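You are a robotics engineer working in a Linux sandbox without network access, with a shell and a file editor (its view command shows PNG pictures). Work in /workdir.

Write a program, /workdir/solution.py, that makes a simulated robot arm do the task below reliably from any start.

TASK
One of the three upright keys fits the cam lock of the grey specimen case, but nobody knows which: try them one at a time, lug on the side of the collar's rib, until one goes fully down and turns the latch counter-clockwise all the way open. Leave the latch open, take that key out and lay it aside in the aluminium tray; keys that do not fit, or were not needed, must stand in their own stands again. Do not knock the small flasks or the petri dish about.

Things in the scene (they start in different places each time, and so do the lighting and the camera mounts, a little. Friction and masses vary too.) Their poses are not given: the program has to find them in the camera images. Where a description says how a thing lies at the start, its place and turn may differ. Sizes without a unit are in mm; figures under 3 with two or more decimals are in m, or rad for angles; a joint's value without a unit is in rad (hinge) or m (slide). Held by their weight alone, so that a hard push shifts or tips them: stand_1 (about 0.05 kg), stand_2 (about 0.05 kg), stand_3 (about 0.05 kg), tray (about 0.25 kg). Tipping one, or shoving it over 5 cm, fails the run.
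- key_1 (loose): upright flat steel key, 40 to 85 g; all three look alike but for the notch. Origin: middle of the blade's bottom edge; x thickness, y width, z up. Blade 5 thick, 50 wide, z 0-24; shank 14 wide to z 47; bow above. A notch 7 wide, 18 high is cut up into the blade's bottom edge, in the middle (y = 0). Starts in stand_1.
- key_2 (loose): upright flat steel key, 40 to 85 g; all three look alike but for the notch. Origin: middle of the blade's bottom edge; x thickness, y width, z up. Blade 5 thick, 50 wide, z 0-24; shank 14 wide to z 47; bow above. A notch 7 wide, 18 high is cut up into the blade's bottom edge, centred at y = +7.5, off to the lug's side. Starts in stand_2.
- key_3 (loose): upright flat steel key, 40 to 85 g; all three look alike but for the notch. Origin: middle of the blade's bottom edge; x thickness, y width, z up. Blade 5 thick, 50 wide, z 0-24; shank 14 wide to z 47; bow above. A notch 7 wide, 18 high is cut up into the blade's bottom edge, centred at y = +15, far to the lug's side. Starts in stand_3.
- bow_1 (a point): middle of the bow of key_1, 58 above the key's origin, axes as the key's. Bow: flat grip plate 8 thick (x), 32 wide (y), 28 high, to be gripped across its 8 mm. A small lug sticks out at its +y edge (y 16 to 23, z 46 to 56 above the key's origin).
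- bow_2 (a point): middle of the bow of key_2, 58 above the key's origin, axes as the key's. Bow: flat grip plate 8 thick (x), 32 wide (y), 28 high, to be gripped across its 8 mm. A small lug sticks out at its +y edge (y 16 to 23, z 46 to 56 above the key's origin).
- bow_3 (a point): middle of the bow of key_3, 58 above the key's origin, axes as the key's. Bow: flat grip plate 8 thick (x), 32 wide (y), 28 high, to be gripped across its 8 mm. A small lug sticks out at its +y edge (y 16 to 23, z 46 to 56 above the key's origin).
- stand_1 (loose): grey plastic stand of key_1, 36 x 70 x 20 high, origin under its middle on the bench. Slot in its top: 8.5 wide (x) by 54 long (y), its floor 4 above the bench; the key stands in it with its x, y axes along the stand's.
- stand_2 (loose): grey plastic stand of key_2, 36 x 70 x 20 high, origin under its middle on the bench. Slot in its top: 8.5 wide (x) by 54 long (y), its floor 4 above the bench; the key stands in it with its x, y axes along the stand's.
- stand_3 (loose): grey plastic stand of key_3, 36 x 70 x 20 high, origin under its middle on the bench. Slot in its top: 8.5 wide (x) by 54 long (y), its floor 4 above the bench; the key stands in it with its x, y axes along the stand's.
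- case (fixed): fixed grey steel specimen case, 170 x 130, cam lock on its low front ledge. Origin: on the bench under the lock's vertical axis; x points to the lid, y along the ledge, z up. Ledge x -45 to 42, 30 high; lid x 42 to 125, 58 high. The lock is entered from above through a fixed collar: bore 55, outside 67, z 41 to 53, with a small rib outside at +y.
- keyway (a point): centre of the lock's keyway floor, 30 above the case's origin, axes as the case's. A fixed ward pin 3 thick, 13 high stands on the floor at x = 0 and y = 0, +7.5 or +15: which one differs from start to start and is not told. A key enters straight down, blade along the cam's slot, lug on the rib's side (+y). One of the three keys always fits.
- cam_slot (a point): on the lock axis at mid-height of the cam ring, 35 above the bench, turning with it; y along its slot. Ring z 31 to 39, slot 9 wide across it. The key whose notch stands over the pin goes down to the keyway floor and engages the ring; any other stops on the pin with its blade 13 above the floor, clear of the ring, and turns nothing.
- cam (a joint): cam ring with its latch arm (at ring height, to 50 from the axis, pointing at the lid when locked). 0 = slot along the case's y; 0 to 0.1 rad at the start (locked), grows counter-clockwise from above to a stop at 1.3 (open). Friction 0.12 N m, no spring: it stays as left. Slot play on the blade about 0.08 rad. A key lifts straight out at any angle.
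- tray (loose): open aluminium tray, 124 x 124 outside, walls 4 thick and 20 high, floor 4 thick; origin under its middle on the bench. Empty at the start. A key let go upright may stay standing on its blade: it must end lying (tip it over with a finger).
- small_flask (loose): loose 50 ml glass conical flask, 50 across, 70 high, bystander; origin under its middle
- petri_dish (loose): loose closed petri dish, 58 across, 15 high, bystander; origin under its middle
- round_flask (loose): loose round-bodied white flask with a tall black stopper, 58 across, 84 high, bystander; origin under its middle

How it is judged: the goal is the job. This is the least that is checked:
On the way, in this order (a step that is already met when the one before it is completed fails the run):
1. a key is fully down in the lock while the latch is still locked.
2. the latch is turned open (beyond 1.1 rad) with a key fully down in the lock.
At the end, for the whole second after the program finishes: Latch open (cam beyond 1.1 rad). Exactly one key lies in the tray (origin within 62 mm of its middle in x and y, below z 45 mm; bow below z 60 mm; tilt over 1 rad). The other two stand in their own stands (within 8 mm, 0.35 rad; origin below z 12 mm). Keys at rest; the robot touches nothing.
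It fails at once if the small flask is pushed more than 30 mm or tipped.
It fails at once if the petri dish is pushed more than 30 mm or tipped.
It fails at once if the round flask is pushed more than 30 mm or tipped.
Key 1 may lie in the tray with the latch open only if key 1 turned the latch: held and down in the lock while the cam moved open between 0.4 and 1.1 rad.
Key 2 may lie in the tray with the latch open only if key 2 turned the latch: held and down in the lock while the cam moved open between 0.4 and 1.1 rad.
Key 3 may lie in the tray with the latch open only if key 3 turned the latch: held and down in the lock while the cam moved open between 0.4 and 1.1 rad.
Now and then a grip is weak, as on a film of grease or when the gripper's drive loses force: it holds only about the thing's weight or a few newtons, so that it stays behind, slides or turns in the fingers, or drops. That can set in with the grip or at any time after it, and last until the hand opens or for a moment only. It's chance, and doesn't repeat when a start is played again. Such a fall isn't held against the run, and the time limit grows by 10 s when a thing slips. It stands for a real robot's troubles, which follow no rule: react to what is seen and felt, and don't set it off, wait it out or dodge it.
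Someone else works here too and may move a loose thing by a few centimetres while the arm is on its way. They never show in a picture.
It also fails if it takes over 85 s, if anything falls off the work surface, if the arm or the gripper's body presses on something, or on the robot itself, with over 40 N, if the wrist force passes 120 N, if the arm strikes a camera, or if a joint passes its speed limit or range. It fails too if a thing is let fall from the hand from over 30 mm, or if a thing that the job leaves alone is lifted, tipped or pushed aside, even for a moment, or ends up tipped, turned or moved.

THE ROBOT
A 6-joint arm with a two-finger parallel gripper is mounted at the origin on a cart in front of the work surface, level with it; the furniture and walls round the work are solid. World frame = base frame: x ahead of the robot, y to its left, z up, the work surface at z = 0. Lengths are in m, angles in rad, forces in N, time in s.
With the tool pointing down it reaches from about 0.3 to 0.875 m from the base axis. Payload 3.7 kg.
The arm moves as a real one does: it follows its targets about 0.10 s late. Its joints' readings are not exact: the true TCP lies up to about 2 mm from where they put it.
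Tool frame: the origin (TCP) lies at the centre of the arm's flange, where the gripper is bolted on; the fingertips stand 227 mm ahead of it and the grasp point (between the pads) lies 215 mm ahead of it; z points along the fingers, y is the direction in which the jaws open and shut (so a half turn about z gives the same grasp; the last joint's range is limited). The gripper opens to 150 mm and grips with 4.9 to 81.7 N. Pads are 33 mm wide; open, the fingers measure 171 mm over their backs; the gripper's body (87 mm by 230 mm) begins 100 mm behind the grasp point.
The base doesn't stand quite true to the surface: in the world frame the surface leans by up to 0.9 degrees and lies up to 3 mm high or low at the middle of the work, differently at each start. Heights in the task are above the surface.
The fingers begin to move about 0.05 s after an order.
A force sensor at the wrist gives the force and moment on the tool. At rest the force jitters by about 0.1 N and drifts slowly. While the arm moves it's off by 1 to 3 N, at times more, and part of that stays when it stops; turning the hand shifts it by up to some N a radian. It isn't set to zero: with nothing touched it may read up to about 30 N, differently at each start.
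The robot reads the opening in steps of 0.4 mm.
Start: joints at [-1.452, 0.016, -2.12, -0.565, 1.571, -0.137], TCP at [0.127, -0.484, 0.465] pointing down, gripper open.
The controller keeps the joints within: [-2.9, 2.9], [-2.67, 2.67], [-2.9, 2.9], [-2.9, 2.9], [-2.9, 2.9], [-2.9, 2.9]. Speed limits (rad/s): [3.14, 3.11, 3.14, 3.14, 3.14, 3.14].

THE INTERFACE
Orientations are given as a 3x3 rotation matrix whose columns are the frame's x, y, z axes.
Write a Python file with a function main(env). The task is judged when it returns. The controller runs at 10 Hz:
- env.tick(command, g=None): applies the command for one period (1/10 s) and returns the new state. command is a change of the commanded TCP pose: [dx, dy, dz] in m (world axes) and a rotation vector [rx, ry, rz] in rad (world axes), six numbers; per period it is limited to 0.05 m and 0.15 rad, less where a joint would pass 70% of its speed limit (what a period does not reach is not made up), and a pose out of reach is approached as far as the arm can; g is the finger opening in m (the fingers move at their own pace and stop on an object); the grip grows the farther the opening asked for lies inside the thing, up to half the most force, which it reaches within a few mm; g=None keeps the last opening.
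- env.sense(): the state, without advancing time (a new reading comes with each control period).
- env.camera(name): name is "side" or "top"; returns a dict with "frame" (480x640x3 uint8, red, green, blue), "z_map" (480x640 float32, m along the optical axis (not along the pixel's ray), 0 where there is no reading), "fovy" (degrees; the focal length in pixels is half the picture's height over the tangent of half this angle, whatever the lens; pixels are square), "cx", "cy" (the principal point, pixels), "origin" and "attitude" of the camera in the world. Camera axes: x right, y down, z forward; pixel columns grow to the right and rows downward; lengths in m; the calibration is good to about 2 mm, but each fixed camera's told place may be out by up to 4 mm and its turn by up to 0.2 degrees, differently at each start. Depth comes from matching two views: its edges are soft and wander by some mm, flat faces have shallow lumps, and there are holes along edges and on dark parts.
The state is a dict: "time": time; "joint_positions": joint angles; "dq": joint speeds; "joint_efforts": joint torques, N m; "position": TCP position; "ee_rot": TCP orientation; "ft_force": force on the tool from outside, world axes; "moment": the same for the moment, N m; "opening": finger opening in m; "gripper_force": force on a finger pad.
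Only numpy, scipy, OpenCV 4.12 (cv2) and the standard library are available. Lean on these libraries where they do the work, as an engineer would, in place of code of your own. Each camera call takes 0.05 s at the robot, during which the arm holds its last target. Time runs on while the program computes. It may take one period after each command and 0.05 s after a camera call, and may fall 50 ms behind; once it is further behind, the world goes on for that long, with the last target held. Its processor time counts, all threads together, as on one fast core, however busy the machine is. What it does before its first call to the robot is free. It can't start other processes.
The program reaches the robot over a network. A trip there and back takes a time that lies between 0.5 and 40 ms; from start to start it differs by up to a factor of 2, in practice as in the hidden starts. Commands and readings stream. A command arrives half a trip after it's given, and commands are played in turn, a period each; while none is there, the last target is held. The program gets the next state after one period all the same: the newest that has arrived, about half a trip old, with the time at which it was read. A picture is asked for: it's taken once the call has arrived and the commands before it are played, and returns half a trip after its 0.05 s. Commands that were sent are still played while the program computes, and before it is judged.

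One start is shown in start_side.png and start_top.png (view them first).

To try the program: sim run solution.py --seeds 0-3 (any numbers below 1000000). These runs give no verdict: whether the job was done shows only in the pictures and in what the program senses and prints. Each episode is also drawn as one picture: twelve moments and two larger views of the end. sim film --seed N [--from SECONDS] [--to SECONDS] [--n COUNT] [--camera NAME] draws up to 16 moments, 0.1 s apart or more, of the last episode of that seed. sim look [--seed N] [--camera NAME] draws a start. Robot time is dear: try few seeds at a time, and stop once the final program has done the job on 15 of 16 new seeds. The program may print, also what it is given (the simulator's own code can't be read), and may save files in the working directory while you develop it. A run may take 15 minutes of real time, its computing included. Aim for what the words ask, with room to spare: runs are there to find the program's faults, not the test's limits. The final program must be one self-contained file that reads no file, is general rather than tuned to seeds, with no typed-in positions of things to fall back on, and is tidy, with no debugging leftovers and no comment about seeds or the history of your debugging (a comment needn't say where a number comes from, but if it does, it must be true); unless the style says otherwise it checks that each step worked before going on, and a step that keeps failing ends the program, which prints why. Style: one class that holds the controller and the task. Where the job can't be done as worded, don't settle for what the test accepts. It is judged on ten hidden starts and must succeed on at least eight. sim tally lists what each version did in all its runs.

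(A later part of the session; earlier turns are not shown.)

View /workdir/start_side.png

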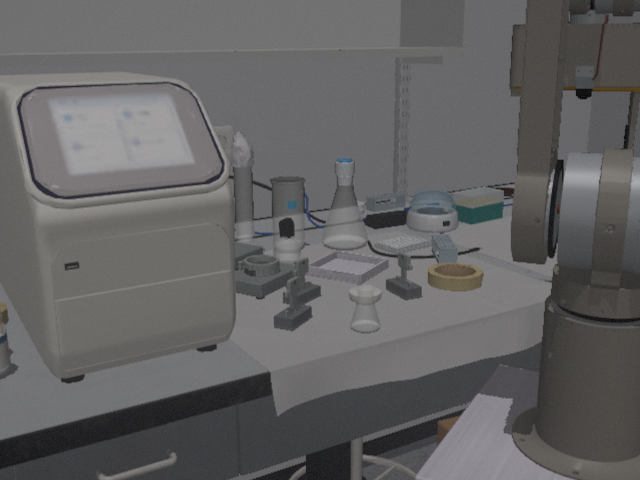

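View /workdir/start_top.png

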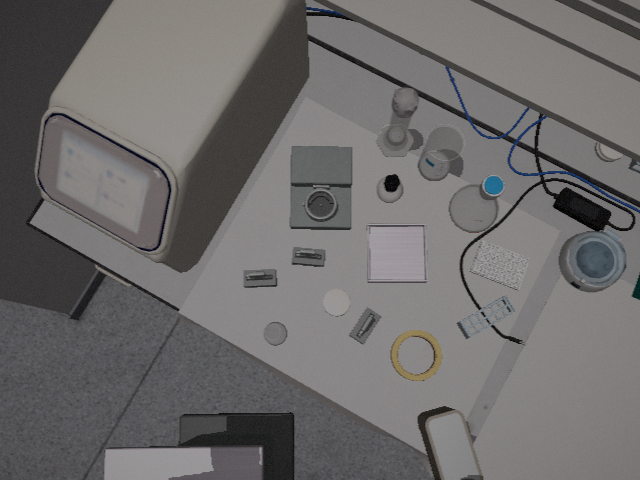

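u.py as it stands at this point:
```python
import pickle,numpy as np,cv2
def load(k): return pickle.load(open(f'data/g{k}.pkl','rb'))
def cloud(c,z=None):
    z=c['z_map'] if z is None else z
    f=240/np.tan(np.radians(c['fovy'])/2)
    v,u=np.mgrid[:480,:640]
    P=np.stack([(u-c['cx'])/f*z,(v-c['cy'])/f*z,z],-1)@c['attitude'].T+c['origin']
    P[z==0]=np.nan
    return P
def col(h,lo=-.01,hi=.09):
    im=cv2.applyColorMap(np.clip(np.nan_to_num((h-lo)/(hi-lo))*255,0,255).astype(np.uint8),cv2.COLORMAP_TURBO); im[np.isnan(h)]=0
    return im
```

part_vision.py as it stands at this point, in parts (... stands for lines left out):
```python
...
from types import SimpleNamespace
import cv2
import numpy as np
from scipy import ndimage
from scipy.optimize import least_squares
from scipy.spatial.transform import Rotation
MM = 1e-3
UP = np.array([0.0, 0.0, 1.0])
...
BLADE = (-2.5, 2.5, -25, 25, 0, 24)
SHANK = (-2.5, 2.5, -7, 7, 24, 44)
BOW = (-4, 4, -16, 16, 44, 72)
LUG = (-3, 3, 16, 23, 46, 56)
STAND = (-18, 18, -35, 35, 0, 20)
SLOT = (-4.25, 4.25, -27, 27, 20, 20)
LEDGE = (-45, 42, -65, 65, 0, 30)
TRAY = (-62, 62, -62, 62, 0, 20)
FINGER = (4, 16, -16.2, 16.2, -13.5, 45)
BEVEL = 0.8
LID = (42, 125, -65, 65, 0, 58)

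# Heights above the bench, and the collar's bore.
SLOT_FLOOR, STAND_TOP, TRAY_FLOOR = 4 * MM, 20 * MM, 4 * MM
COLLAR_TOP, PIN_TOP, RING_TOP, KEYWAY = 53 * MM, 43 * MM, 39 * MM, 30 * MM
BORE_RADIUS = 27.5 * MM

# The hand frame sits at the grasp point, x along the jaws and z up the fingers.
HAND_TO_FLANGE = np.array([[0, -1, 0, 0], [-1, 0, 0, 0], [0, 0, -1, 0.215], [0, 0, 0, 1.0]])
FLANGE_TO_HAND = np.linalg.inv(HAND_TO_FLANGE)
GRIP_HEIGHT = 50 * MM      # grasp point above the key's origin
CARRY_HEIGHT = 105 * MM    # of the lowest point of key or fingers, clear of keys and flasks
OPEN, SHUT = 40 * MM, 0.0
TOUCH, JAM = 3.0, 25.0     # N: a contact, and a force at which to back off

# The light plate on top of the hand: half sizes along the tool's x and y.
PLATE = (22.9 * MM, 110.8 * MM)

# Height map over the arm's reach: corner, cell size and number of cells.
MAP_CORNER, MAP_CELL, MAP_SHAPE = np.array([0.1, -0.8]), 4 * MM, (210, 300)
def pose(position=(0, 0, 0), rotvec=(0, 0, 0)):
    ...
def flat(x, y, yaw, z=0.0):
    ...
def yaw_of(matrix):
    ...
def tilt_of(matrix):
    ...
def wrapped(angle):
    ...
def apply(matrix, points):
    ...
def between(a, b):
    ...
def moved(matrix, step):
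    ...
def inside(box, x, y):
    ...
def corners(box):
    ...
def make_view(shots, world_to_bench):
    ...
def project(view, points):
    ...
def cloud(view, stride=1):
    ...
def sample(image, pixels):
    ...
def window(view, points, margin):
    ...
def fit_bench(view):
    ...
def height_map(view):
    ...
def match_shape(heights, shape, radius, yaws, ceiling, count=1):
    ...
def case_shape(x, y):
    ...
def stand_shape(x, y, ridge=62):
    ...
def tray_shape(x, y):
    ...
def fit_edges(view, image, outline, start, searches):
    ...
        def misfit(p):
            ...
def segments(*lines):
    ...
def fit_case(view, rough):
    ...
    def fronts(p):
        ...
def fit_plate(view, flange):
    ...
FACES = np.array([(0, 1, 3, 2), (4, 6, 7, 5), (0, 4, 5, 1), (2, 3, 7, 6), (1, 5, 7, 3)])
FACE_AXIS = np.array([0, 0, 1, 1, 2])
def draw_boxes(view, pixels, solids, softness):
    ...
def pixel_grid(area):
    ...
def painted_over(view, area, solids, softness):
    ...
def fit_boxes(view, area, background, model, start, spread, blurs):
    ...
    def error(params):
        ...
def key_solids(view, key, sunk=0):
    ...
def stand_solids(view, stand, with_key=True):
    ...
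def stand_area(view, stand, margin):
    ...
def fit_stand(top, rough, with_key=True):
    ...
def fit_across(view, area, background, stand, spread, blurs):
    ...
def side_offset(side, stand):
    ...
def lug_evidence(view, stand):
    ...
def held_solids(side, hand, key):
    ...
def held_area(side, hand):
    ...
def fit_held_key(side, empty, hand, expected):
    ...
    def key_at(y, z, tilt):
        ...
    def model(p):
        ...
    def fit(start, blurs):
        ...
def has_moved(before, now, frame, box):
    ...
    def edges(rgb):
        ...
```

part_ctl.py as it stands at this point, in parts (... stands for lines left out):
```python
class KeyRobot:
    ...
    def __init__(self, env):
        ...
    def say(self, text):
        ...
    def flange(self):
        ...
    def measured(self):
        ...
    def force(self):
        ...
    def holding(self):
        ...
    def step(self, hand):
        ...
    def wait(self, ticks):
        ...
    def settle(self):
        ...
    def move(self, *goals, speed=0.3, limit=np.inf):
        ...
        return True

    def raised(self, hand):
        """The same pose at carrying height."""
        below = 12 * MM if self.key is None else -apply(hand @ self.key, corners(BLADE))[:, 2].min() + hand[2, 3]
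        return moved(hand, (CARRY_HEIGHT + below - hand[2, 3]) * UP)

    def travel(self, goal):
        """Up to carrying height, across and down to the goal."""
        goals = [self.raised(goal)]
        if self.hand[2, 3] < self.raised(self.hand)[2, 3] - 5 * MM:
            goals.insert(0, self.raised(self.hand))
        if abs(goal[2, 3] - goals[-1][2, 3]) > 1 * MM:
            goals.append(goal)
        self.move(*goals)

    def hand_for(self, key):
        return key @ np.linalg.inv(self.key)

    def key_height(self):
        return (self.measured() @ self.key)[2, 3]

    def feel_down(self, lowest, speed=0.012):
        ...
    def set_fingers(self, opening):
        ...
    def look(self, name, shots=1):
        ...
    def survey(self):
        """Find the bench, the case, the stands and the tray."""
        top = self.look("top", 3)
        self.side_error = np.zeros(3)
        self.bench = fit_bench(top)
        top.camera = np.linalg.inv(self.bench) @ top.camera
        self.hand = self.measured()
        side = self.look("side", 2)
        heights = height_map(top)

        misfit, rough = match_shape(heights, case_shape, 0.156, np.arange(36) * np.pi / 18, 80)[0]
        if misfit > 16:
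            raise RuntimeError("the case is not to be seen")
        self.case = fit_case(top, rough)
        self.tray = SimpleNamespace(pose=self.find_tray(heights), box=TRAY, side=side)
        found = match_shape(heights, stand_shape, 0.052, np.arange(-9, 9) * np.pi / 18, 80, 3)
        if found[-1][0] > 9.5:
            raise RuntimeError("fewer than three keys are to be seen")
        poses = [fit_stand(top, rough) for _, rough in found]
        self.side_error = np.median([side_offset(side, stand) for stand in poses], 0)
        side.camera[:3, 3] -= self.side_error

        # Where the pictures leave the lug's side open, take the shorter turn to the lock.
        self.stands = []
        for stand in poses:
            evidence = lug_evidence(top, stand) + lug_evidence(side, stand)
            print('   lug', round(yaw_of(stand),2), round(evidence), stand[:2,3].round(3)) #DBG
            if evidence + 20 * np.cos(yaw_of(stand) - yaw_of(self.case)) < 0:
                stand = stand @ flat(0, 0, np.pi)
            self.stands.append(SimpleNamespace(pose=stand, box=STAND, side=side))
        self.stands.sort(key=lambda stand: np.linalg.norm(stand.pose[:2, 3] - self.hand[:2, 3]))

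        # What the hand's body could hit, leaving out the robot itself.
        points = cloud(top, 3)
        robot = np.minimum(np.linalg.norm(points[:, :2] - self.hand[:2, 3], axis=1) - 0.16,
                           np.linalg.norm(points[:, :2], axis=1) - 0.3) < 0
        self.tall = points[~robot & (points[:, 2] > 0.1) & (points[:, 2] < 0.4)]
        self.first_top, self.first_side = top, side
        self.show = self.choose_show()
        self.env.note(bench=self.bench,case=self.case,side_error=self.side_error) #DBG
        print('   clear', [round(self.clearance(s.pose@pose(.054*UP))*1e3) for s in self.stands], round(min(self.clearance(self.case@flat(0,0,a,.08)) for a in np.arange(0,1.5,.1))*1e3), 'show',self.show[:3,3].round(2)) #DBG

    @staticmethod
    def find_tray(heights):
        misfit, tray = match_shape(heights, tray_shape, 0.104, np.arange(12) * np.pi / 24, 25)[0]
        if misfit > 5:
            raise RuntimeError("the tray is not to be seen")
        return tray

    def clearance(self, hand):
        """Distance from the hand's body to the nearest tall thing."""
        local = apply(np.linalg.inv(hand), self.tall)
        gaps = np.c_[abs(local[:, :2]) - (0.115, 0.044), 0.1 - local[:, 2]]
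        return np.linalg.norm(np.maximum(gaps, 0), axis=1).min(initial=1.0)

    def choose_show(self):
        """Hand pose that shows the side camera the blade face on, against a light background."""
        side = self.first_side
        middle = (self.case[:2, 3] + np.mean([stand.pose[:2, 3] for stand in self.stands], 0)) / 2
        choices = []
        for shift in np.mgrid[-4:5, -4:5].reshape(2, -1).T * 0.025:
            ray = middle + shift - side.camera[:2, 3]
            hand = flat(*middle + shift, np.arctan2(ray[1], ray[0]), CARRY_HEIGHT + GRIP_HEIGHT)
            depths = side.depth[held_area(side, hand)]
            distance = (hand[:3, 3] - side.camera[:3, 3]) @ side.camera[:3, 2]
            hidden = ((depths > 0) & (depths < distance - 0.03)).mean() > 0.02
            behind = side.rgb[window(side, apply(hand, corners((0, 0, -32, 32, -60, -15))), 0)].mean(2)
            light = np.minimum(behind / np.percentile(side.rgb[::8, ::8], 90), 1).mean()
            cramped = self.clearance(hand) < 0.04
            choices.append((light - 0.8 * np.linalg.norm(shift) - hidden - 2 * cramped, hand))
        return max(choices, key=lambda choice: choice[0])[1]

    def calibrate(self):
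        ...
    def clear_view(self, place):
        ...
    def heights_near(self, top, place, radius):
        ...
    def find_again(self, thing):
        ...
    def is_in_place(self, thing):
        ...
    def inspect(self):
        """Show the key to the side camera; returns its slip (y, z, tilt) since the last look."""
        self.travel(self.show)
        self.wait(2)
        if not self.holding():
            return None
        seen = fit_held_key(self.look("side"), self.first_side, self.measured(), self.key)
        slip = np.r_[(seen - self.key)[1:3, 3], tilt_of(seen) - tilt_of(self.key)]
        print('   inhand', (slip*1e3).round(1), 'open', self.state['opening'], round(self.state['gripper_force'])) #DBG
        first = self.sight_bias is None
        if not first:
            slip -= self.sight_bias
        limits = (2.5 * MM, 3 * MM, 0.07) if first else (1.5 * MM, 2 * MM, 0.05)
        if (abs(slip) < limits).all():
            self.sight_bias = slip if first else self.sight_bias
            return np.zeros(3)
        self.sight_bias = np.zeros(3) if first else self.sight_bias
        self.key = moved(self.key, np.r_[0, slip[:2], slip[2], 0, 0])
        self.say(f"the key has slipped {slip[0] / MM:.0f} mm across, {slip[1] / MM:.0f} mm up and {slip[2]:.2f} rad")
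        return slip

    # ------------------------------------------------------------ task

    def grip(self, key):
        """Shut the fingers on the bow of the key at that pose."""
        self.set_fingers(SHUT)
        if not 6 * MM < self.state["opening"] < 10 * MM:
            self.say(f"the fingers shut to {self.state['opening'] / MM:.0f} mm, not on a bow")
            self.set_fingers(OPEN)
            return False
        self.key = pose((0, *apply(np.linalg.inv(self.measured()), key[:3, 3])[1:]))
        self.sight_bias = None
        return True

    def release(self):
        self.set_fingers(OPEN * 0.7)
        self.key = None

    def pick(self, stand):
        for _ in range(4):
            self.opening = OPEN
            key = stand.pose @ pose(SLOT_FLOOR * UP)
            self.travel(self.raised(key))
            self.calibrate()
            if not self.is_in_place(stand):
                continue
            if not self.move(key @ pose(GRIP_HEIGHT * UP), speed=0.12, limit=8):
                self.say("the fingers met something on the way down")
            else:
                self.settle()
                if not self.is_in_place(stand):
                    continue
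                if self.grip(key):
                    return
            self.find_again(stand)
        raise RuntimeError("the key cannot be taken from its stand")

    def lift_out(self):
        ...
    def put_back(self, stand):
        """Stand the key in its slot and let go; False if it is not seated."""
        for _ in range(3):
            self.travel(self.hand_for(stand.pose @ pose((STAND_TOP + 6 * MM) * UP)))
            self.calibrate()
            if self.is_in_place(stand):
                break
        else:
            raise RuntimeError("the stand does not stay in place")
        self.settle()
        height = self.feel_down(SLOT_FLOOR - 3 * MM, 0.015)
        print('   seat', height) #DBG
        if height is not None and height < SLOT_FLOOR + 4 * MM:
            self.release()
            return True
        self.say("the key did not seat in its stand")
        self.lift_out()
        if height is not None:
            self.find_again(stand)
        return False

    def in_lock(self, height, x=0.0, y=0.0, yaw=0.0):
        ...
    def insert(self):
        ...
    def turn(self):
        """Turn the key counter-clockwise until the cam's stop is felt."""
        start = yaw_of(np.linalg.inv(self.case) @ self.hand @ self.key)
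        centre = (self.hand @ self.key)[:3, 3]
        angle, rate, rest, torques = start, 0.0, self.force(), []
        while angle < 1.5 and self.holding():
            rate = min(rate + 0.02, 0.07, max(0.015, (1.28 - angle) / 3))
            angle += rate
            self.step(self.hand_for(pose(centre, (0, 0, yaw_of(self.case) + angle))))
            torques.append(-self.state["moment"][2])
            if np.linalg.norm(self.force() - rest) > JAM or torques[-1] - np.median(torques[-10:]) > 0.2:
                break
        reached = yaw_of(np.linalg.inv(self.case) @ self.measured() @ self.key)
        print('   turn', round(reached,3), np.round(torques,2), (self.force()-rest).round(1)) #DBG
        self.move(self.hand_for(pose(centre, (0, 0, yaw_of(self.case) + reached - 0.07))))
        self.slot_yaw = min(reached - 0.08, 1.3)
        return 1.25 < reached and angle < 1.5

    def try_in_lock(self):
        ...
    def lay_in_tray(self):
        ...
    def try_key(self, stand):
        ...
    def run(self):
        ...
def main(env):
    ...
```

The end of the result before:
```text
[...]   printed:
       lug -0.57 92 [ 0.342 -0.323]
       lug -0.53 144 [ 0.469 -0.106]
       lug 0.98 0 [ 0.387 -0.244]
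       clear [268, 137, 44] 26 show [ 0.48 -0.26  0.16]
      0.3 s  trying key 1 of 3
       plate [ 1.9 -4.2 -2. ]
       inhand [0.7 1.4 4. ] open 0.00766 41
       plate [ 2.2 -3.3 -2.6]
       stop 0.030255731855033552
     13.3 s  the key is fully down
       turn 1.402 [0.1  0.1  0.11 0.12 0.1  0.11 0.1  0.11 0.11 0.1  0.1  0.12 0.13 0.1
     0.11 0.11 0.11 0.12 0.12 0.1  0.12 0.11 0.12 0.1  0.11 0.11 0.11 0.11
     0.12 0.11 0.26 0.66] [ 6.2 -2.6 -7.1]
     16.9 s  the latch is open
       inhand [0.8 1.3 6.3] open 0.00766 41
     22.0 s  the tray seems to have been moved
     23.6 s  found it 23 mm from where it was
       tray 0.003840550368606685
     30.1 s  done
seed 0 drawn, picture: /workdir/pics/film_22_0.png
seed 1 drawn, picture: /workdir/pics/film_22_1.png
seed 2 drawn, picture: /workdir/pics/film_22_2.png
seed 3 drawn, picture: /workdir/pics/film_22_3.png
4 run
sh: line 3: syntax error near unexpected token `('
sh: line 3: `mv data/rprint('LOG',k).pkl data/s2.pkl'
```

```bash
cd /workdir; sim film --seed 0 --from 36.6 --to 37.4 --n 4 --camera top; cat > t6.py <<'E'
from u import *
from part_vision import *
ims=[]
for k in (0,1,3):
    d=load(k); v=make_view(d['top'],np.eye(4)); B=fit_bench(v); v.camera=np.linalg.inv(B)@v.camera
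    sv=make_view(d['side'],np.linalg.inv(B)); H=height_map(v)
    im=np.full((800,660,3),255,np.uint8)
    px=lambda P:np.c_[(0.2-P[:,1])*1200,(0.95-P[:,0])*1200].astype(int)
    for P,lo,hi in((cloud(v),.13,.36),(cloud(sv),.13,.36)):
        P=P[(P[:,2]>lo)&(P[:,2]<hi)]; q=px(P); m=(q>=0).all(1)&(q[:,0]<660)&(q[:,1]<800)
        im[q[m,1],q[m,0]]=col(P[m,2][None],.1,.4)[0] if len(P) and P is not None else 0
    for _,s in match_shape(H,stand_shape,.052,np.arange(18)*np.pi/18-1.5,80,3):
        s=fit_stand(v,s); cv2.polylines(im,[px(apply(s,np.array([(-.116,-.028,0),(.116,-.028,0),(.116,.028,0),(-.116,.028,0)])))],True,(0,0,0))
    c=fit_case(v,match_shape(H,case_shape,.156,np.arange(36)*np.pi/18,80)[0][1]); cv2.circle(im,px(c[None,:3,3])[0],int(.119*1200),(0,0,0))
    ims.append(im)
cv2.imwrite('pics/z.png',np.hstack(ims))
E
python3 t6.py; ls -t pics | head -3
```

View /workdir/pics/z.png

View /workdir/pics/film_22_0.png

View /workdir/pics/film_22_1.png

```text
picture: /workdir/pics/part_0_0.png
z.png
part_0_0.png
film_22_3.png
```

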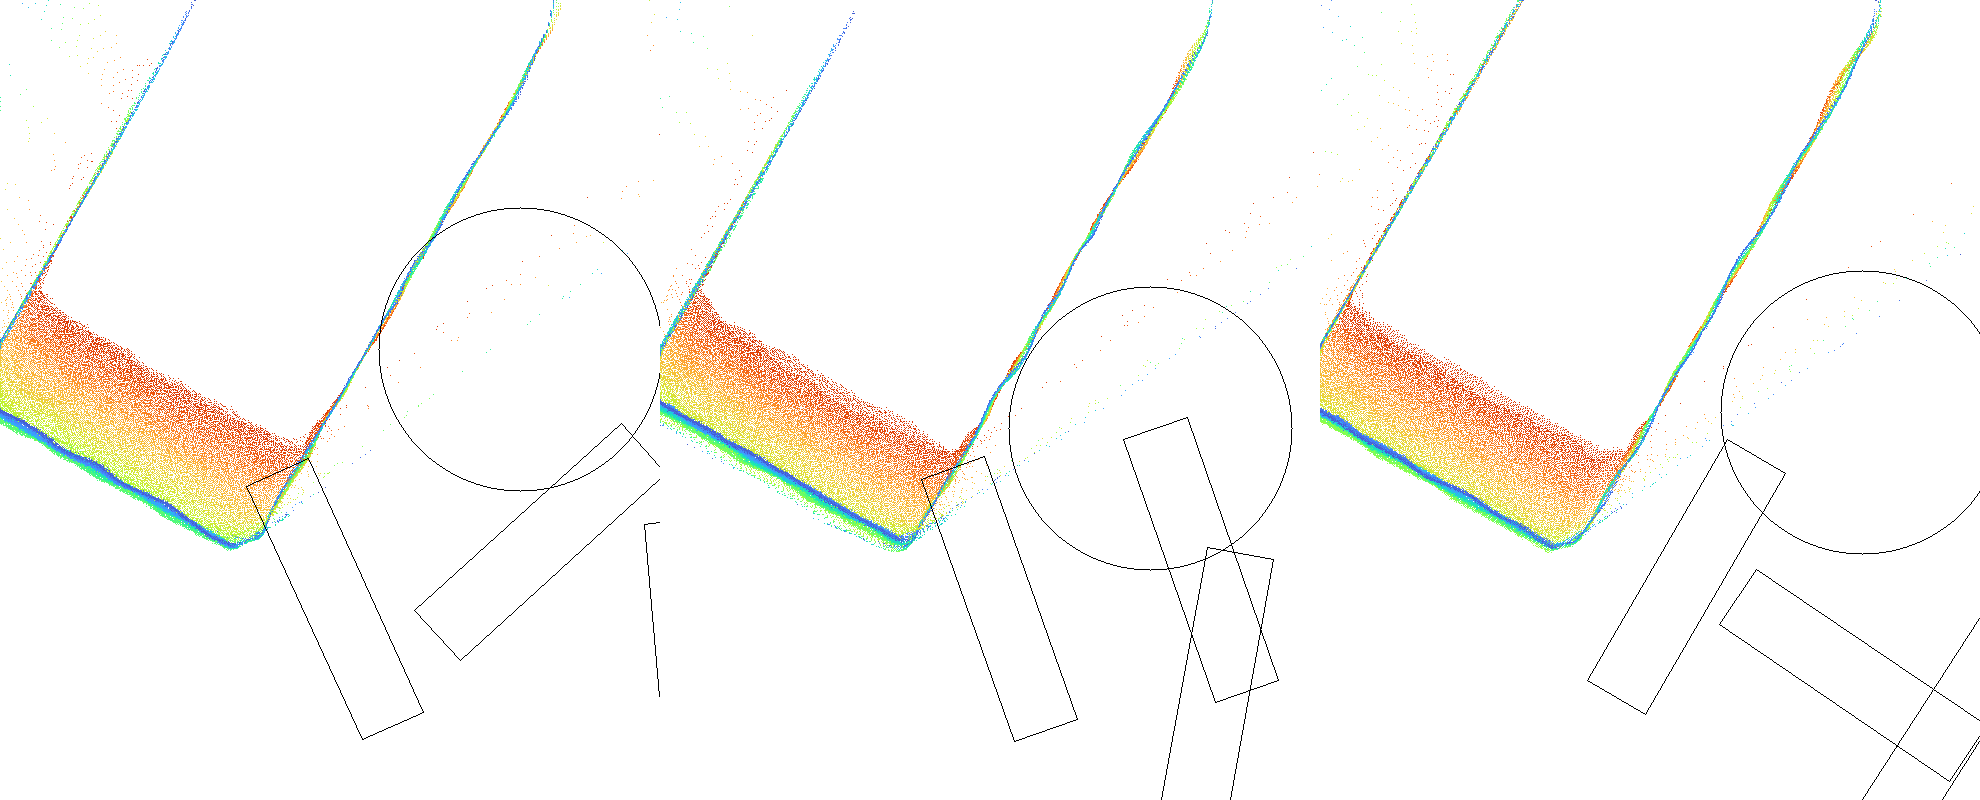

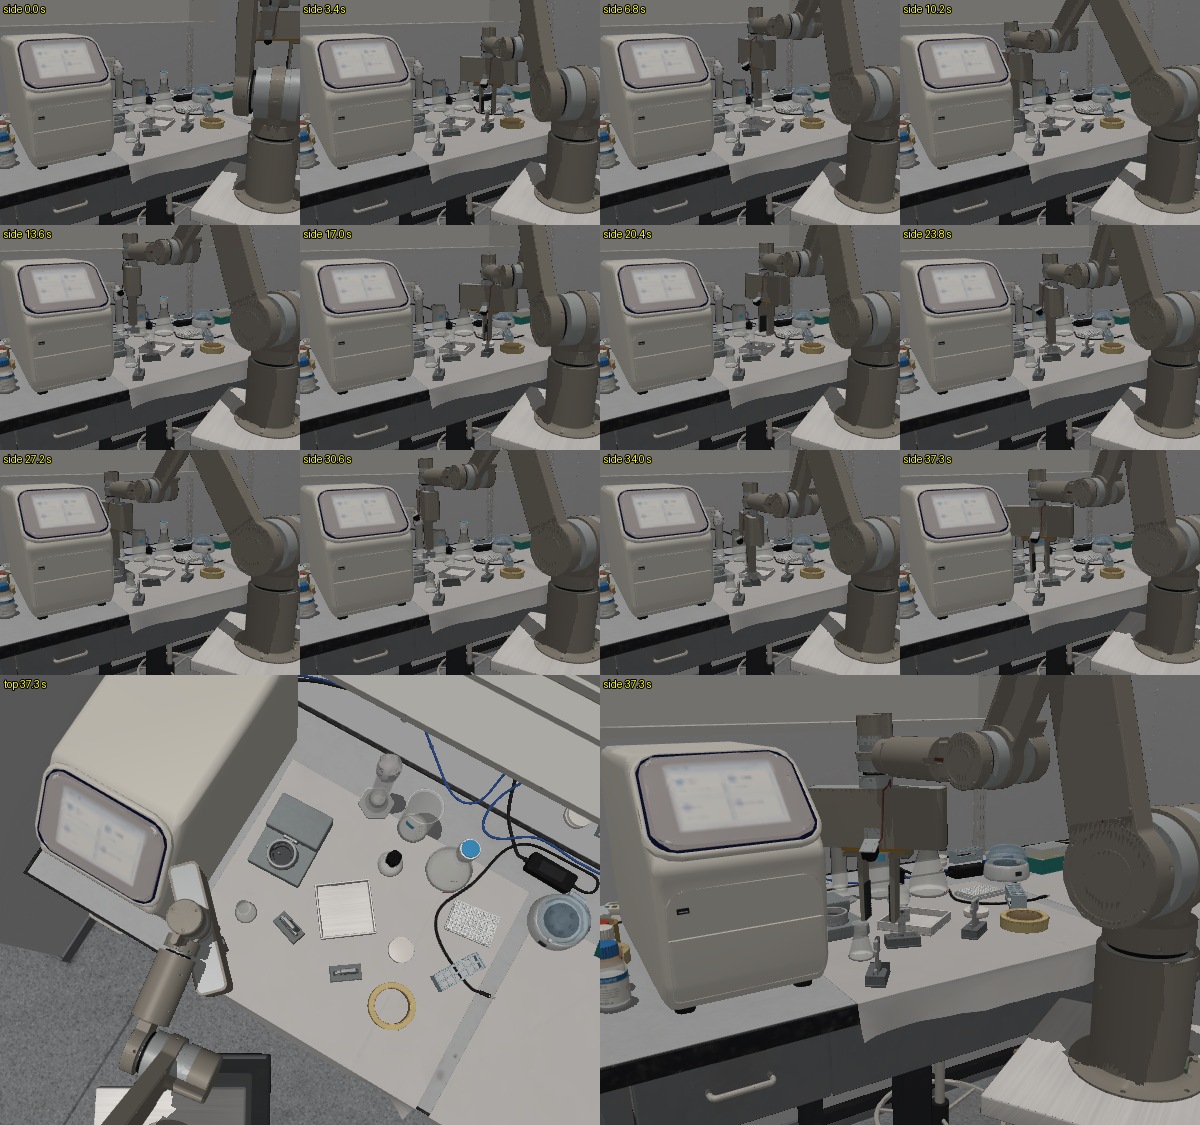

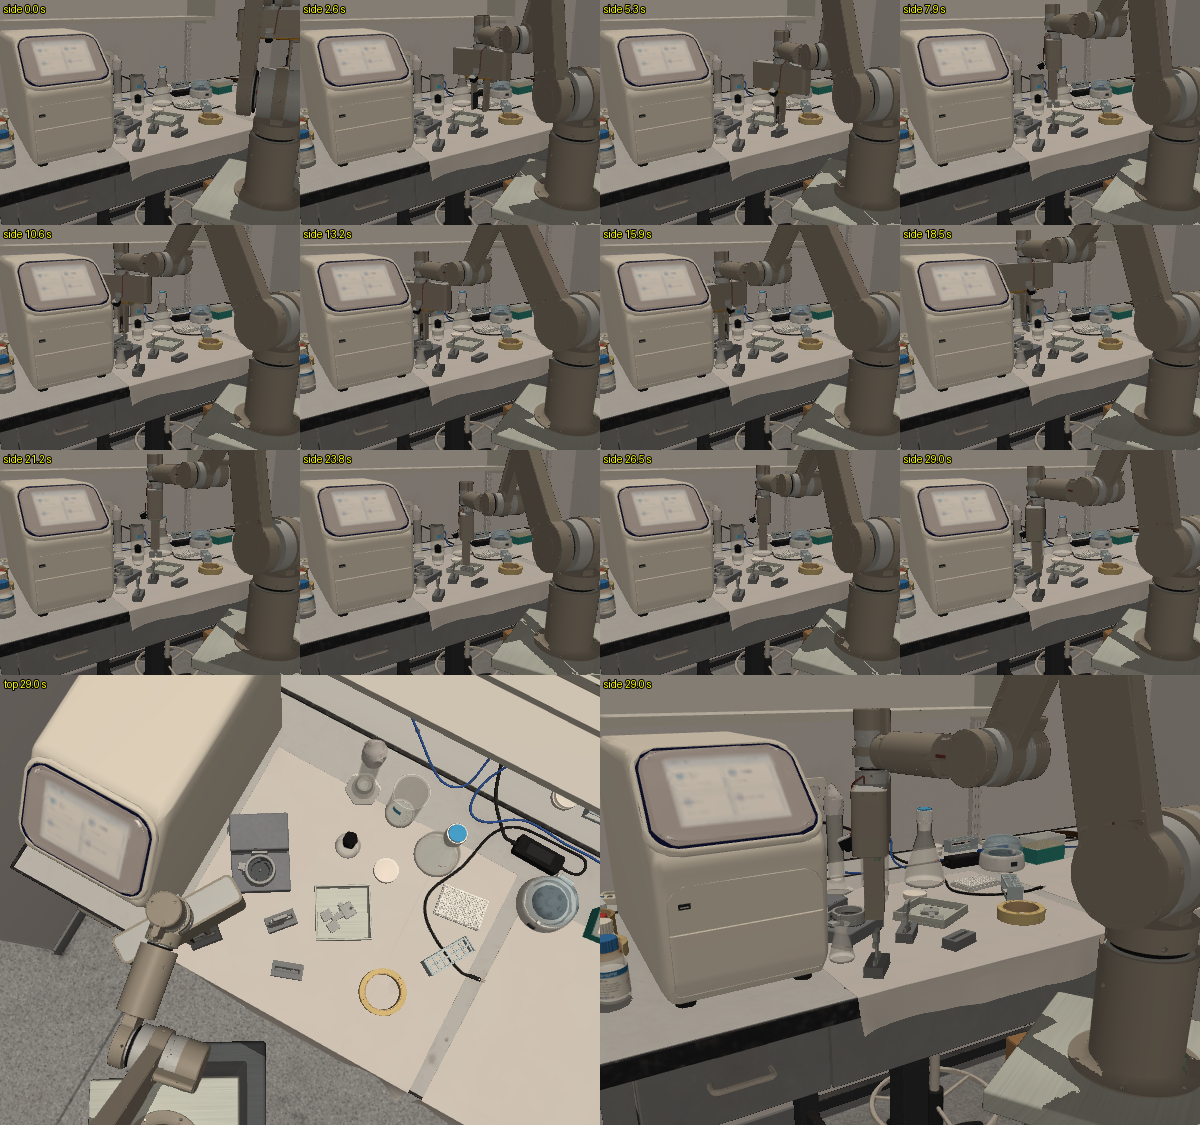

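```bash
cd /workdir; cat > t7.py <<'E'
from u import *
from part_vision import *
np.set_printoptions(precision=2,suppress=True,linewidth=200)
ticks,pics,N=pickle.load(open('data/s0.pkl','rb')); print(len(ticks),N.keys())
Bi=np.linalg.inv(N['bench']); top=make_view([p[1] for p in pics[:3]],Bi)
for med in (0,5):
  if med: top.depth=cv2.medianBlur(top.depth.astype(np.float32),5)
  P=cloud(top,2); P=P[(P[:,2]>.1)&(P[:,2]<.42)&(P[:,0]>.35)]
  for c,g,s in ticks[-6:]:
    f=pose(s['position']); f[:3,:3]=s['ee_rot']; hand=moved(Bi@f@FLANGE_TO_HAND,np.array([4,-1,.7])*1e-3)
    L=apply(np.linalg.inv(hand),P); o=[]
    for w,r in((.028,.012),(.028,0),(.0435,0)):
        g=np.c_[abs(L[:,:2])-(.116-r,w-r),abs(L[:,2]-.1575)-.0575+r]
        d=np.linalg.norm(np.maximum(g,0),axis=1)+np.minimum(g.max(1),0)-r; o.append(np.sort(d)[[0,5]]*1e3)
    print(s['time'],hand[:3,3]*1e3,yaw_of(hand).round(2),s['ft_force'],o,L[d.argmin()]*1e3)
E
python3 t7.py
```

```text
349 dict_keys(['bench', 'case', 'side_error'])
36.7833 [ 475.94 -171.93  115.53] -0.26 [  6.14  12.24 -19.15] [array([91.89, 92.23]), array([89.82, 90.03]), array([74.64, 74.86])] [132.54 116.28 162.8 ]
36.8833 [ 471.55 -156.26  115.54] -0.14 [  5.1   11.31 -18.71] [array([69.19, 69.58]), array([65.65, 66.02]), array([51.19, 51.65])] [136.1   90.57 176.82]
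36.9833 [ 467.25 -140.84  115.55] -0.03 [  7.81  11.5  -18.4 ] [array([49.89, 50.41]), array([45.05, 45.76]), array([32.94, 33.07])] [131.09  72.78 169.14]
37.0833 [ 463.2  -126.24  115.59] 0.08 [  6.26   9.64 -17.9 ] [array([30.29, 30.61]), array([26.34, 26.6 ]), array([12.47, 12.7 ])] [120.07  55.29 145.2 ]
37.1833 [ 459.51 -112.93  115.6 ] 0.17 [  5.92  10.7  -18.76] [array([11.3 , 11.69]), array([6.77, 7.14]), array([-3.42, -2.62])] [112.58  39.06 193.5 ]
37.2833 [ 456.28 -101.36  115.61] 0.26 [  6.32  10.74 -20.11] [array([-2.35, -1.87]), array([-4.91, -3.56]), array([-12.18, -10.86])] [103.67  31.32 171.06]
36.7833 [ 475.94 -171.93  115.53] -0.26 [  6.14  12.24 -19.15] [array([92.  , 92.23]), array([89.97, 90.17]), array([74.76, 74.89])] [126.75 117.49 144.48]
36.8833 [ 471.55 -156.26  115.54] -0.14 [  5.1   11.31 -18.71] [array([69.31, 69.64]), array([65.87, 66.08]), array([51.32, 51.65])] [134.43  91.4  170.03]
36.9833 [ 467.25 -140.84  115.55] -0.03 [  7.81  11.5  -18.4 ] [array([50.12, 50.56]), array([45.27, 45.82]), array([32.97, 33.21])] [134.7   70.66 101.24]
37.0833 [ 463.2  -126.24  115.59] 0.08 [  6.26   9.64 -17.9 ] [array([30.4 , 30.65]), array([26.38, 26.66]), array([12.63, 12.8 ])] [120.24  55.4  144.55]
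37.1833 [ 459.51 -112.93  115.6 ] 0.17 [  5.92  10.7  -18.76] [array([11.49, 11.79]), array([6.83, 7.35]), array([-3.2 , -2.62])] [112.8   39.19 192.69]
37.2833 [ 456.28 -101.36  115.61] 0.26 [  6.32  10.74 -20.11] [array([-2.1 , -1.73]), array([-4.54, -3.74]), array([-11.9 , -10.61])] [104.1   31.56 169.44]
```

```bash
cd /workdir; python3 - <<'E'
s=open('part_vision.py').read()
s=s.replace("BEVEL = 0.8\n","""BEVEL = 0.8
# The hand's housing, its bracket and the wrist, in the hand frame.
BODY = ((-116, 116, -28, 28, 100, 215), (-22, 22, 0, 62, 80, 135), (-45, 45, -45, 45, 215, 340))
""")
s=s.replace("TOUCH, JAM =","ROOM = 12 * MM             # wanted between the hand's body and tall things\nTOUCH, JAM =")
open('part_vision.py','w').write(s)

s=open('part_ctl.py').read()
a=s.index("    def travel("); b=s.index("    def hand_for")
s=s[:a]+'''    def clearance(self, hand):
        """Distance from the hand's body to the nearest tall thing, negative if they overlap."""
        near = self.tall[np.linalg.norm(self.tall[:, :2] - hand[:2, 3], axis=1) < 0.25]
        local, rounding, least = apply(np.linalg.inv(hand), near), 10 * MM, 0.1
        for box in BODY:
            low, high = np.reshape(box, (3, 2)).T * MM
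            gaps = np.maximum(low - local, local - high) + rounding
            distance = np.linalg.norm(np.maximum(gaps, 0), axis=1) + np.minimum(gaps.max(1), 0) - rounding
            least = distance.min(initial=least)
        return least

    def route(self, start, goal):
        """Waypoints from start to goal that keep the hand's body off tall things."""
        wanted = min(2 * ROOM, self.clearance(start), self.clearance(goal)) - 2 * MM
        away = [r * np.array([np.cos(a), np.sin(a), 0]) for r in (0.04, 0.08) for a in np.arange(6) * np.pi / 3]
        routes = [[goal]] + [[moved(end, shift), goal] for shift in away for end in (goal, start)]
        routes += [[moved(start, shift), moved(goal, shift), goal] for shift in away]
        for route in routes:
            if all(self.clearance(moved(a, between(a, b) * share)) > wanted
                   for a, b in zip([start] + route, route) for share in np.linspace(1, 0, 12, endpoint=False)):
                return route
        raise RuntimeError("there is no free way for the hand")

    def travel(self, goal):
        """Up to carrying height, across and down to the goal."""
        up, over = self.raised(self.hand), self.raised(goal)
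        goals = [up] if self.hand[2, 3] < up[2, 3] - 5 * MM else []
        goals += self.route(up if goals else self.hand, over)
        print('   detour') if len(goals)>2 else 0 #DBG
        if abs(goal[2, 3] - over[2, 3]) > 1 * MM:
            goals.append(goal)
        if not self.move(*goals, limit=JAM):
            raise RuntimeError("the hand ran into something")

'''+s[b:]
a=s.index("    def clearance(self, hand):\n        \"\"\"Distance from the hand's body to the nearest tall thing.\"\"\""); b=s.index("    def choose_show")
s=s[:a]+s[b:]
s=s.replace('''        points = cloud(top, 3)
''','''        points = cloud(top, 2)
''')
s=s.replace('''        self.tall = points[~robot & (points[:, 2] > 0.1) & (points[:, 2] < 0.4)]
''','''        points = points[~robot & (points[:, 2] > 0.1) & (points[:, 2] < 0.5)]
        voxels = np.rint(points / (8 * MM, 8 * MM, 30 * MM)) @ (1e6, 1e3, 1)
        self.tall = points[np.unique(voxels, return_index=True)[1]]
''')
s=s.replace('''        self.stands.sort(key=lambda stand: np.linalg.norm(stand.pose[:2, 3] - self.hand[:2, 3]))
''','')
s=s.replace('''        self.first_top,''','''        self.stands.sort(key=lambda stand: -self.clearance(stand.pose @ pose(GRIP_HEIGHT * UP)))
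        self.first_top,''')
s=s.replace("round(self.clearance(s.pose@pose(.054*UP))*1e3) for","(round(self.clearance(s.pose@pose(.054*UP))*1e3)) for")
s=s.replace('''    def grip(self, key):
        """Shut the fingers on the bow of the key at that pose."""
''','''    def choose_lean(self, held):
        """Least lean of the key in the lock that lets the hand's body turn freely, and the room left."""
        choices = []
        for lean in (0, -0.03, 0.03, -0.06, 0.06, -0.09, 0.09, -0.12, 0.12):
            room = min(self.clearance(self.turned(self.case[:3, 3] + KEYWAY * UP, angle, lean) @ np.linalg.inv(held))
                       for angle in np.arange(0, 1.5, 0.1))
            choices.append((room, lean))
            if room > ROOM:
                break
        return max(choices)[::-1]

    def turned(self, centre, angle, lean):
        """Pose of the key in the lock, turned by the angle and leaning about the cam ring's middle."""
        ring = pose(5 * MM * UP, (0, lean * np.clip(angle / 0.5, 0, 1), 0))
        return pose(centre, (0, 0, yaw_of(self.case) + angle)) @ ring @ pose(-5 * MM * UP)

    def choose_grip(self, stand):
        """Pose of the key in its stand at the grip, and of the hand.

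        Beside a tall thing the hand leans the key over within the slot's play
        and, if that is not enough, tilts about the axis of its jaws.
        """
        options = [(lean, tilt) for lean in (0, -0.06, 0.06, -0.12, 0.12, -0.18, 0.18, -0.26, 0.26)
                   for tilt in (0, 0.15, -0.15, 0.3, -0.3, 0.45, -0.45)]
        options.sort(key=lambda option: abs(option[0]) + abs(option[1]) + (abs(option[0]) > 0.2))
        choices, lock_room = [], {}
        for lean, tilt in options:
            key = stand.pose @ pose((SLOT_FLOOR + 8 * MM) * UP, (0, lean, 0)) @ pose(-8 * MM * UP)
            grip = pose(GRIP_HEIGHT * UP, (tilt, 0, 0))
            room = min(self.clearance(moved(key @ grip, rise * UP)) for rise in (0, 0.05, 0.1))
            if room > 0 and tilt:
                if tilt not in lock_room:
                    lock_room[tilt] = self.choose_lean(np.linalg.inv(grip))[1]
                room = min(room, lock_room[tilt])
            choices.append((room, key, key @ grip))
            if room > ROOM:
                break
        room, key, hand = max(choices, key=lambda choice: choice[0])
        print('   grip', round(room*1e3), 'lean %.2f tilt %.2f'%(between(stand.pose,key)[3:]@stand.pose[:3,1], tilt_of(np.linalg.inv(key)@hand))) #DBG
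        if room < 1 * MM:
            raise RuntimeError("the hand has no room to take the key")
        return key, hand

    def grip(self, key):
        """Shut the fingers on the bow of the key at that pose."""
''')
s=s.replace('''        self.key = pose((0, *apply(np.linalg.inv(self.measured()), key[:3, 3])[1:]))
''','''        held = np.linalg.inv(self.measured()) @ key
        self.key = pose((0, *held[1:3, 3]), (tilt_of(held), 0, 0))
''')
s=s.replace('''            key = stand.pose @ pose(SLOT_FLOOR * UP)
            self.travel(self.raised(key))''','''            key, hand = self.choose_grip(stand)
            self.travel(self.raised(hand))''').replace("self.move(key @ pose(GRIP_HEIGHT * UP), speed=0.12","self.move(hand, speed=0.12")
s=s.replace("below = 12 * MM if","below = 20 * MM if")
s=s.replace('''            self.travel(self.hand_for(stand.pose @ pose((STAND_TOP + 6 * MM) * UP)))''','''            key, _ = self.choose_grip(stand)
            key[:3, 3] = stand.pose[:3, 3] + (STAND_TOP + 6 * MM) * UP
            self.travel(self.hand_for(key))''')
s=s.replace('''        angle, rate, rest, torques''','''        lean, room = self.choose_lean(self.key)
        print('   lean', lean, round(room*1e3)) #DBG
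        angle, rate, rest, torques''').replace("self.hand_for(pose(centre, (0, 0, yaw_of(self.case) + angle)))","self.hand_for(self.turned(centre, angle, lean))").replace("self.hand_for(pose(centre, (0, 0, yaw_of(self.case) + reached - 0.07)))","self.hand_for(self.turned(centre, reached - 0.07, lean))")
s=s.replace("self.travel(self.show)","self.travel(self.hand_for(self.show @ pose(-GRIP_HEIGHT * UP)))")
s=s.replace("limits = (2.5 * MM, 3 * MM, 0.07) if first else (1.5 * MM, 2 * MM, 0.05)","limits = (3 * MM, 3.5 * MM, 0.07) if first else (2 * MM, 3.5 * MM, 0.05)")
s=s.replace("OPEN * 0.7","OPEN * 0.65").replace("np.round(torques,2), ","np.round(torques,2)[[0,4,10,20,-4,-3,-2,-1]], ")
s=s.replace("        seen = fit_held_key(","        self.env.note(**{'insp%.1f'%self.state['time']:(len(self.env.pics),self.measured(),self.key)}) #DBG\n        seen = fit_held_key(")
open('part_ctl.py','w').write(s)
E
sed -i 's/^OPEN, SHUT = 40/OPEN, SHUT = 44/' part_vision.py
cat > part_log.py <<'E'


_main=main
def main(env):
    import pickle
    class W:
        ticks=[];pics=[];notes={}
        def sense(s): return env.sense()
        def tick(s,c,g=None):
            r=env.tick(c,g); s.ticks.append((np.array(c),g,r)); return r
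        def camera(s,n):
            r=env.camera(n); s.pics.append((n,r,env.sense())); return r
        def note(s,**k): s.notes.update(k)
    w=W()
    try: _main(w)
    finally:
        k='%.4f'%w.pics[0][1]['origin'][0]+'%.4f'%w.pics[0][1]['origin'][1]
        import os; os.makedirs('data/r'+k,exist_ok=True)
        pickle.dump((w.ticks,len(w.pics),w.notes),open(f'data/r{k}/log','wb'))
        for i,p in enumerate(w.pics): pickle.dump(p,open(f'data/r{k}/{i}','wb'))
        print('LOG',k)
E
cat > run.sh <<'E'
#!/bin/bash
cat part_vision.py part_ctl.py part_log.py > dev.py
sim run dev.py --seeds $1 > out.txt 2>&1
awk '/^seed [0-9]+:/{s=$2; sub(":","",s)} /^ *LOG /{print "rm -rf data/s"s"; mv data/r"$2" data/s"s}' out.txt | sh
cat out.txt >> all_out.txt
grep -v -e LOG -e drawn -e 'printed:' out.txt
E
cat >> u.py <<'E'
def run(k):
    t,n,N=pickle.load(open(f'data/s{k}/log','rb'))
    return t,[pickle.load(open(f'data/s{k}/{i}','rb')) for i in range(n)],N
E
rm -f data/r*.pkl; df -h . | tail -1; ./run.sh 0,4,5,6,7
```

```text
/dev/vda        252G  2.4G   79G   3% /
seed 0: ran (63.92 s, 1.39 s of it while the program computed)
  peaks (forces smoothed over 0.04 s; joint_speed as a share of its limit): {'wrist_N': 17.72, 'joint_speed': 0.46}
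       lug -0.84 130 [ 0.498 -0.251]
       lug 0.09 26 [ 0.399 -0.375]
       lug 0.43 41 [ 0.451 -0.079]
       clear [100, 100, -18] -7 show [ 0.55 -0.23  0.16]
      0.3 s  trying key 1 of 3
       grip 100 lean 0.00 tilt 0.00
       plate [ 4.1 -0.9  1. ]
       inhand [ 0.3 -0.5 -0.4] open 0.00766 41
       plate [ 4.4 -1.  -0.2]
       stop 0.04277874694917142
     11.8 s  the key stops on the pin
       inhand [ 0.4 -0.2  3.7] open 0.00766 41
       grip 100 lean 0.00 tilt 0.00
       plate [ 4. -1.  1.]
       seat 0.003950348240068784
     18.0 s  trying key 2 of 3
       grip 100 lean 0.00 tilt 0.00
       plate [ 3.5 -0.7  1.1]
       inhand [-0.5 -0.2 -5. ] open 0.00766 41
       plate [ 4.1 -1.1  0.3]
       stop 0.04274932663934669
     29.2 s  the key stops on the pin
       inhand [-0.4 -0.3  1.5] open 0.00766 41
       grip 100 lean 0.00 tilt 0.00
       plate [ 3.3 -0.8  1.1]
       seat 0.003915786850216707
     36.5 s  trying key 3 of 3
       grip 12 lean -0.18 tilt 0.30
       plate [ 4.6 -0.6  0.9]
       inhand [  1.1  -0.4 -10. ] open 0.00766 41
       plate [ 4.  -1.   0.3]
       stop 0.029769917232468864
     49.1 s  the key is fully down
       lean -0.09 12
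       turn 1.403 [-0.17 -0.35 -0.28 -0.06 -0.02 -0.01  0.13  0.49] [-3.7 -1.  -0.3]
     52.7 s  the latch is open
       inhand [ 1.4 -0.5  1.9] open 0.00766 41
       tray 0.0037778659815735777
     62.6 s  done
seed 4: ran (65.02 s, 1.6 s of it while the program computed)
  peaks (forces smoothed over 0.04 s; joint_speed as a share of its limit): {'wrist_N': 18.12, 'joint_speed': 0.47}
       lug 0.04 7 [ 0.341 -0.309]
       lug 0.21 26 [ 0.424 -0.194]
       lug -0.16 37 [ 0.53  -0.163]
       clear [100, 93, 45] 34 show [ 0.49 -0.18  0.16]
      0.3 s  trying key 1 of 3
       grip 100 lean 0.00 tilt 0.00
       plate [-2.5  0.2 -2.1]
       inhand [-0.1 -0.5  2.2] open 0.00766 41
       plate [-3.9 -0.6 -1.7]
       stop 0.04284646150407594
     12.2 s  the key stops on the pin
       inhand [-0.4 -0.2 -6.6] open 0.00766 41
       grip 100 lean 0.00 tilt 0.00
       plate [-2.6  0.2 -1.8]
       seat 0.003947614306156137
     20.0 s  trying key 2 of 3
       grip 93 lean 0.00 tilt 0.00
       plate [-1.9 -0.  -2. ]
       inhand [-0.7 -2.6  0.9] open 0.00766 41
       plate [-4.  -0.7 -1.4]
       stop 0.04524001471954122
     30.2 s  the key stops on the pin
       inhand [-0.8 -3.1  8.1] open 0.00766 41
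       grip 93 lean 0.00 tilt 0.00
       plate [-2.  -0.  -2.5]
       seat 0.006509520877203669
     38.2 s  trying key 3 of 3
       grip 45 lean 0.00 tilt 0.00
       plate [-2.1 -0.4 -2.4]
       inhand [ 0.  -0.1  2.6] open 0.00766 41
       plate [-3.8 -0.6 -1.9]
       stop 0.02985539232977196
     49.8 s  the key is fully down
       lean 0 34
       turn 1.404 [-0.13  0.04  0.05  0.09  0.13  0.13  0.17  0.59] [ 1.1 -2.7 -1.4]
     53.4 s  the latch is open
       inhand [-0.  -0.6  6.1] open 0.00766 41
       tray 0.0036826535800471155
     63.7 s  done
seed 5: ran (64.88 s, 1.32 s of it while the program computed)
  peaks (forces smoothed over 0.04 s; joint_speed as a share of its limit): {'wrist_N': 17.15, 'joint_speed': 0.45}
       lug 0.4 14 [ 0.334 -0.354]
       lug 0.1 63 [ 0.503 -0.156]
       lug -0.07 42 [ 0.468 -0.283]
       clear [100, 100, 29] 97 show [ 0.48 -0.32  0.16]
      0.3 s  trying key 1 of 3
       grip 100 lean 0.00 tilt 0.00
       plate [ 0.3 -0.7  0.3]
       inhand [ 0.2 -0.6  7. ] open 0.00766 41
       plate [-0.6 -1.   0.2]
       stop 0.042777792589046314
     12.1 s  the key stops on the pin
       inhand [ 0.5 -0.8 13. ] open 0.00766 41
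       grip 100 lean 0.00 tilt 0.00
       plate [ 0.2 -0.7  0.1]
       seat 0.003945365902111947
     20.1 s  trying key 2 of 3
       grip 100 lean 0.00 tilt 0.00
       plate [ 0.4 -0.9 -0.4]
       inhand [-0.5 -0.5  6.2] open 0.00766 41
       plate [-0.4 -1.1 -0.7]
       stop 0.04272846570239452
     30.6 s  the key stops on the pin
       inhand [-0.3 -0.8  9.5] open 0.00766 41
       grip 100 lean 0.00 tilt 0.00
       plate [ 0.5 -1.  -1.7]
       seat 0.003958792099107468
     37.9 s  trying key 3 of 3
       grip 28 lean 0.00 tilt 0.00
       plate [ 0.7 -1.2  0.2]
       inhand [-0.4 -0.5 14.1] open 0.00766 41
       plate [-0.3 -1.1 -0.9]
       stop 0.029891419128837478
     49.4 s  the key is fully down
       lean 0 97
       turn 1.403 [0.58 0.68 0.56 0.26 0.2  0.2  0.23 0.65] [-1.5 -2.8 -1.7]
     53.0 s  the latch is open
       inhand [-0.5  0.1 -1.8] open 0.00766 41
       tray 0.0038370054600303793
     63.5 s  done
seed 6: ran (45.88 s, 1.24 s of it while the program computed)
  peaks (forces smoothed over 0.04 s; joint_speed as a share of its limit): {'wrist_N': 17.58, 'joint_speed': 0.47}
       lug 0.04 26 [ 0.363 -0.351]
       lug 0.16 65 [ 0.42 -0.06]
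       lug 0.06 46 [ 0.509 -0.14 ]
       clear [100, 15, -11] 10 show [ 0.49 -0.18  0.16]
      0.3 s  trying key 1 of 3
       grip 100 lean 0.00 tilt 0.00
       plate [ 1.7 -2.3  0.8]
       inhand [0.3 0.4 7.5] open 0.00766 41
       plate [ 1.8 -1.4  0.8]
       stop 0.042132966326227254
     11.7 s  the key stops on the pin
       inhand [0.2 0.2 4.6] open 0.00766 41
       grip 100 lean 0.00 tilt 0.00
       plate [ 1.6 -2.4  0.2]
       seat 0.003927530121448246
     19.2 s  trying key 2 of 3
       grip 15 lean 0.00 tilt 0.00
       plate [ 1.6 -1.4  0.7]
       inhand [ 0.2  1.  15.4] open 0.00766 41
       plate [ 1.7 -1.6  1.6]
       stop 0.029320361346560922
     30.7 s  the key is fully down
       lean -0.03 15
       turn 1.391 [0.17 0.43 0.58 0.7  0.7  0.71 0.7  0.92] [-1.8 -1.9 -4.4]
     34.2 s  the latch is open
       inhand [-0.1  0.4  4.3] open 0.00766 41
       tray 0.00335692255695437
     44.5 s  done
seed 7: ran (47.09 s, 1.92 s of it while the program computed)
  peaks (forces smoothed over 0.04 s; joint_speed as a share of its limit): {'wrist_N': 21.2, 'joint_speed': 0.43}
       lug 0.07 25 [ 0.375 -0.289]
       lug -0.09 34 [ 0.477 -0.301]
       lug -0.26 133 [ 0.504 -0.095]
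       clear [100, 100, 4] -5 show [ 0.58 -0.23  0.16]
      0.3 s  trying key 1 of 3
       grip 100 lean 0.00 tilt 0.00
       plate [ 1.7 -1.1 -3. ]
       inhand [-0.2  0.6  5. ] open 0.00766 41
       plate [ 3.   0.1 -1.9]
       stop 0.04117160894643414
     12.7 s  the key stops on the pin
       inhand [-0.3  0.9 -4.5] open 0.00766 41
       grip 100 lean 0.00 tilt 0.00
       plate [ 1.8 -1.1 -3.5]
       seat 0.003912335976536382
     20.3 s  trying key 2 of 3
       grip 100 lean 0.00 tilt 0.00
       plate [ 2.  -0.8 -3.2]
       inhand [-0.9 -0.  -2.2] open 0.00766 41
       plate [ 2.8  0.  -1.6]
       stop 0.028991774512815705
     31.4 s  the key is fully down
       lean -0.12 15
       turn 1.389 [0.03 0.19 0.21 0.3  0.25 0.26 0.28 0.53] [-3.4 -2.1 -0.4]
     35.0 s  the latch is open
       inhand [-0.8 -0.2  2.4] open 0.00766 41
       tray 0.00400174612919281
     45.8 s  done
5 run
```

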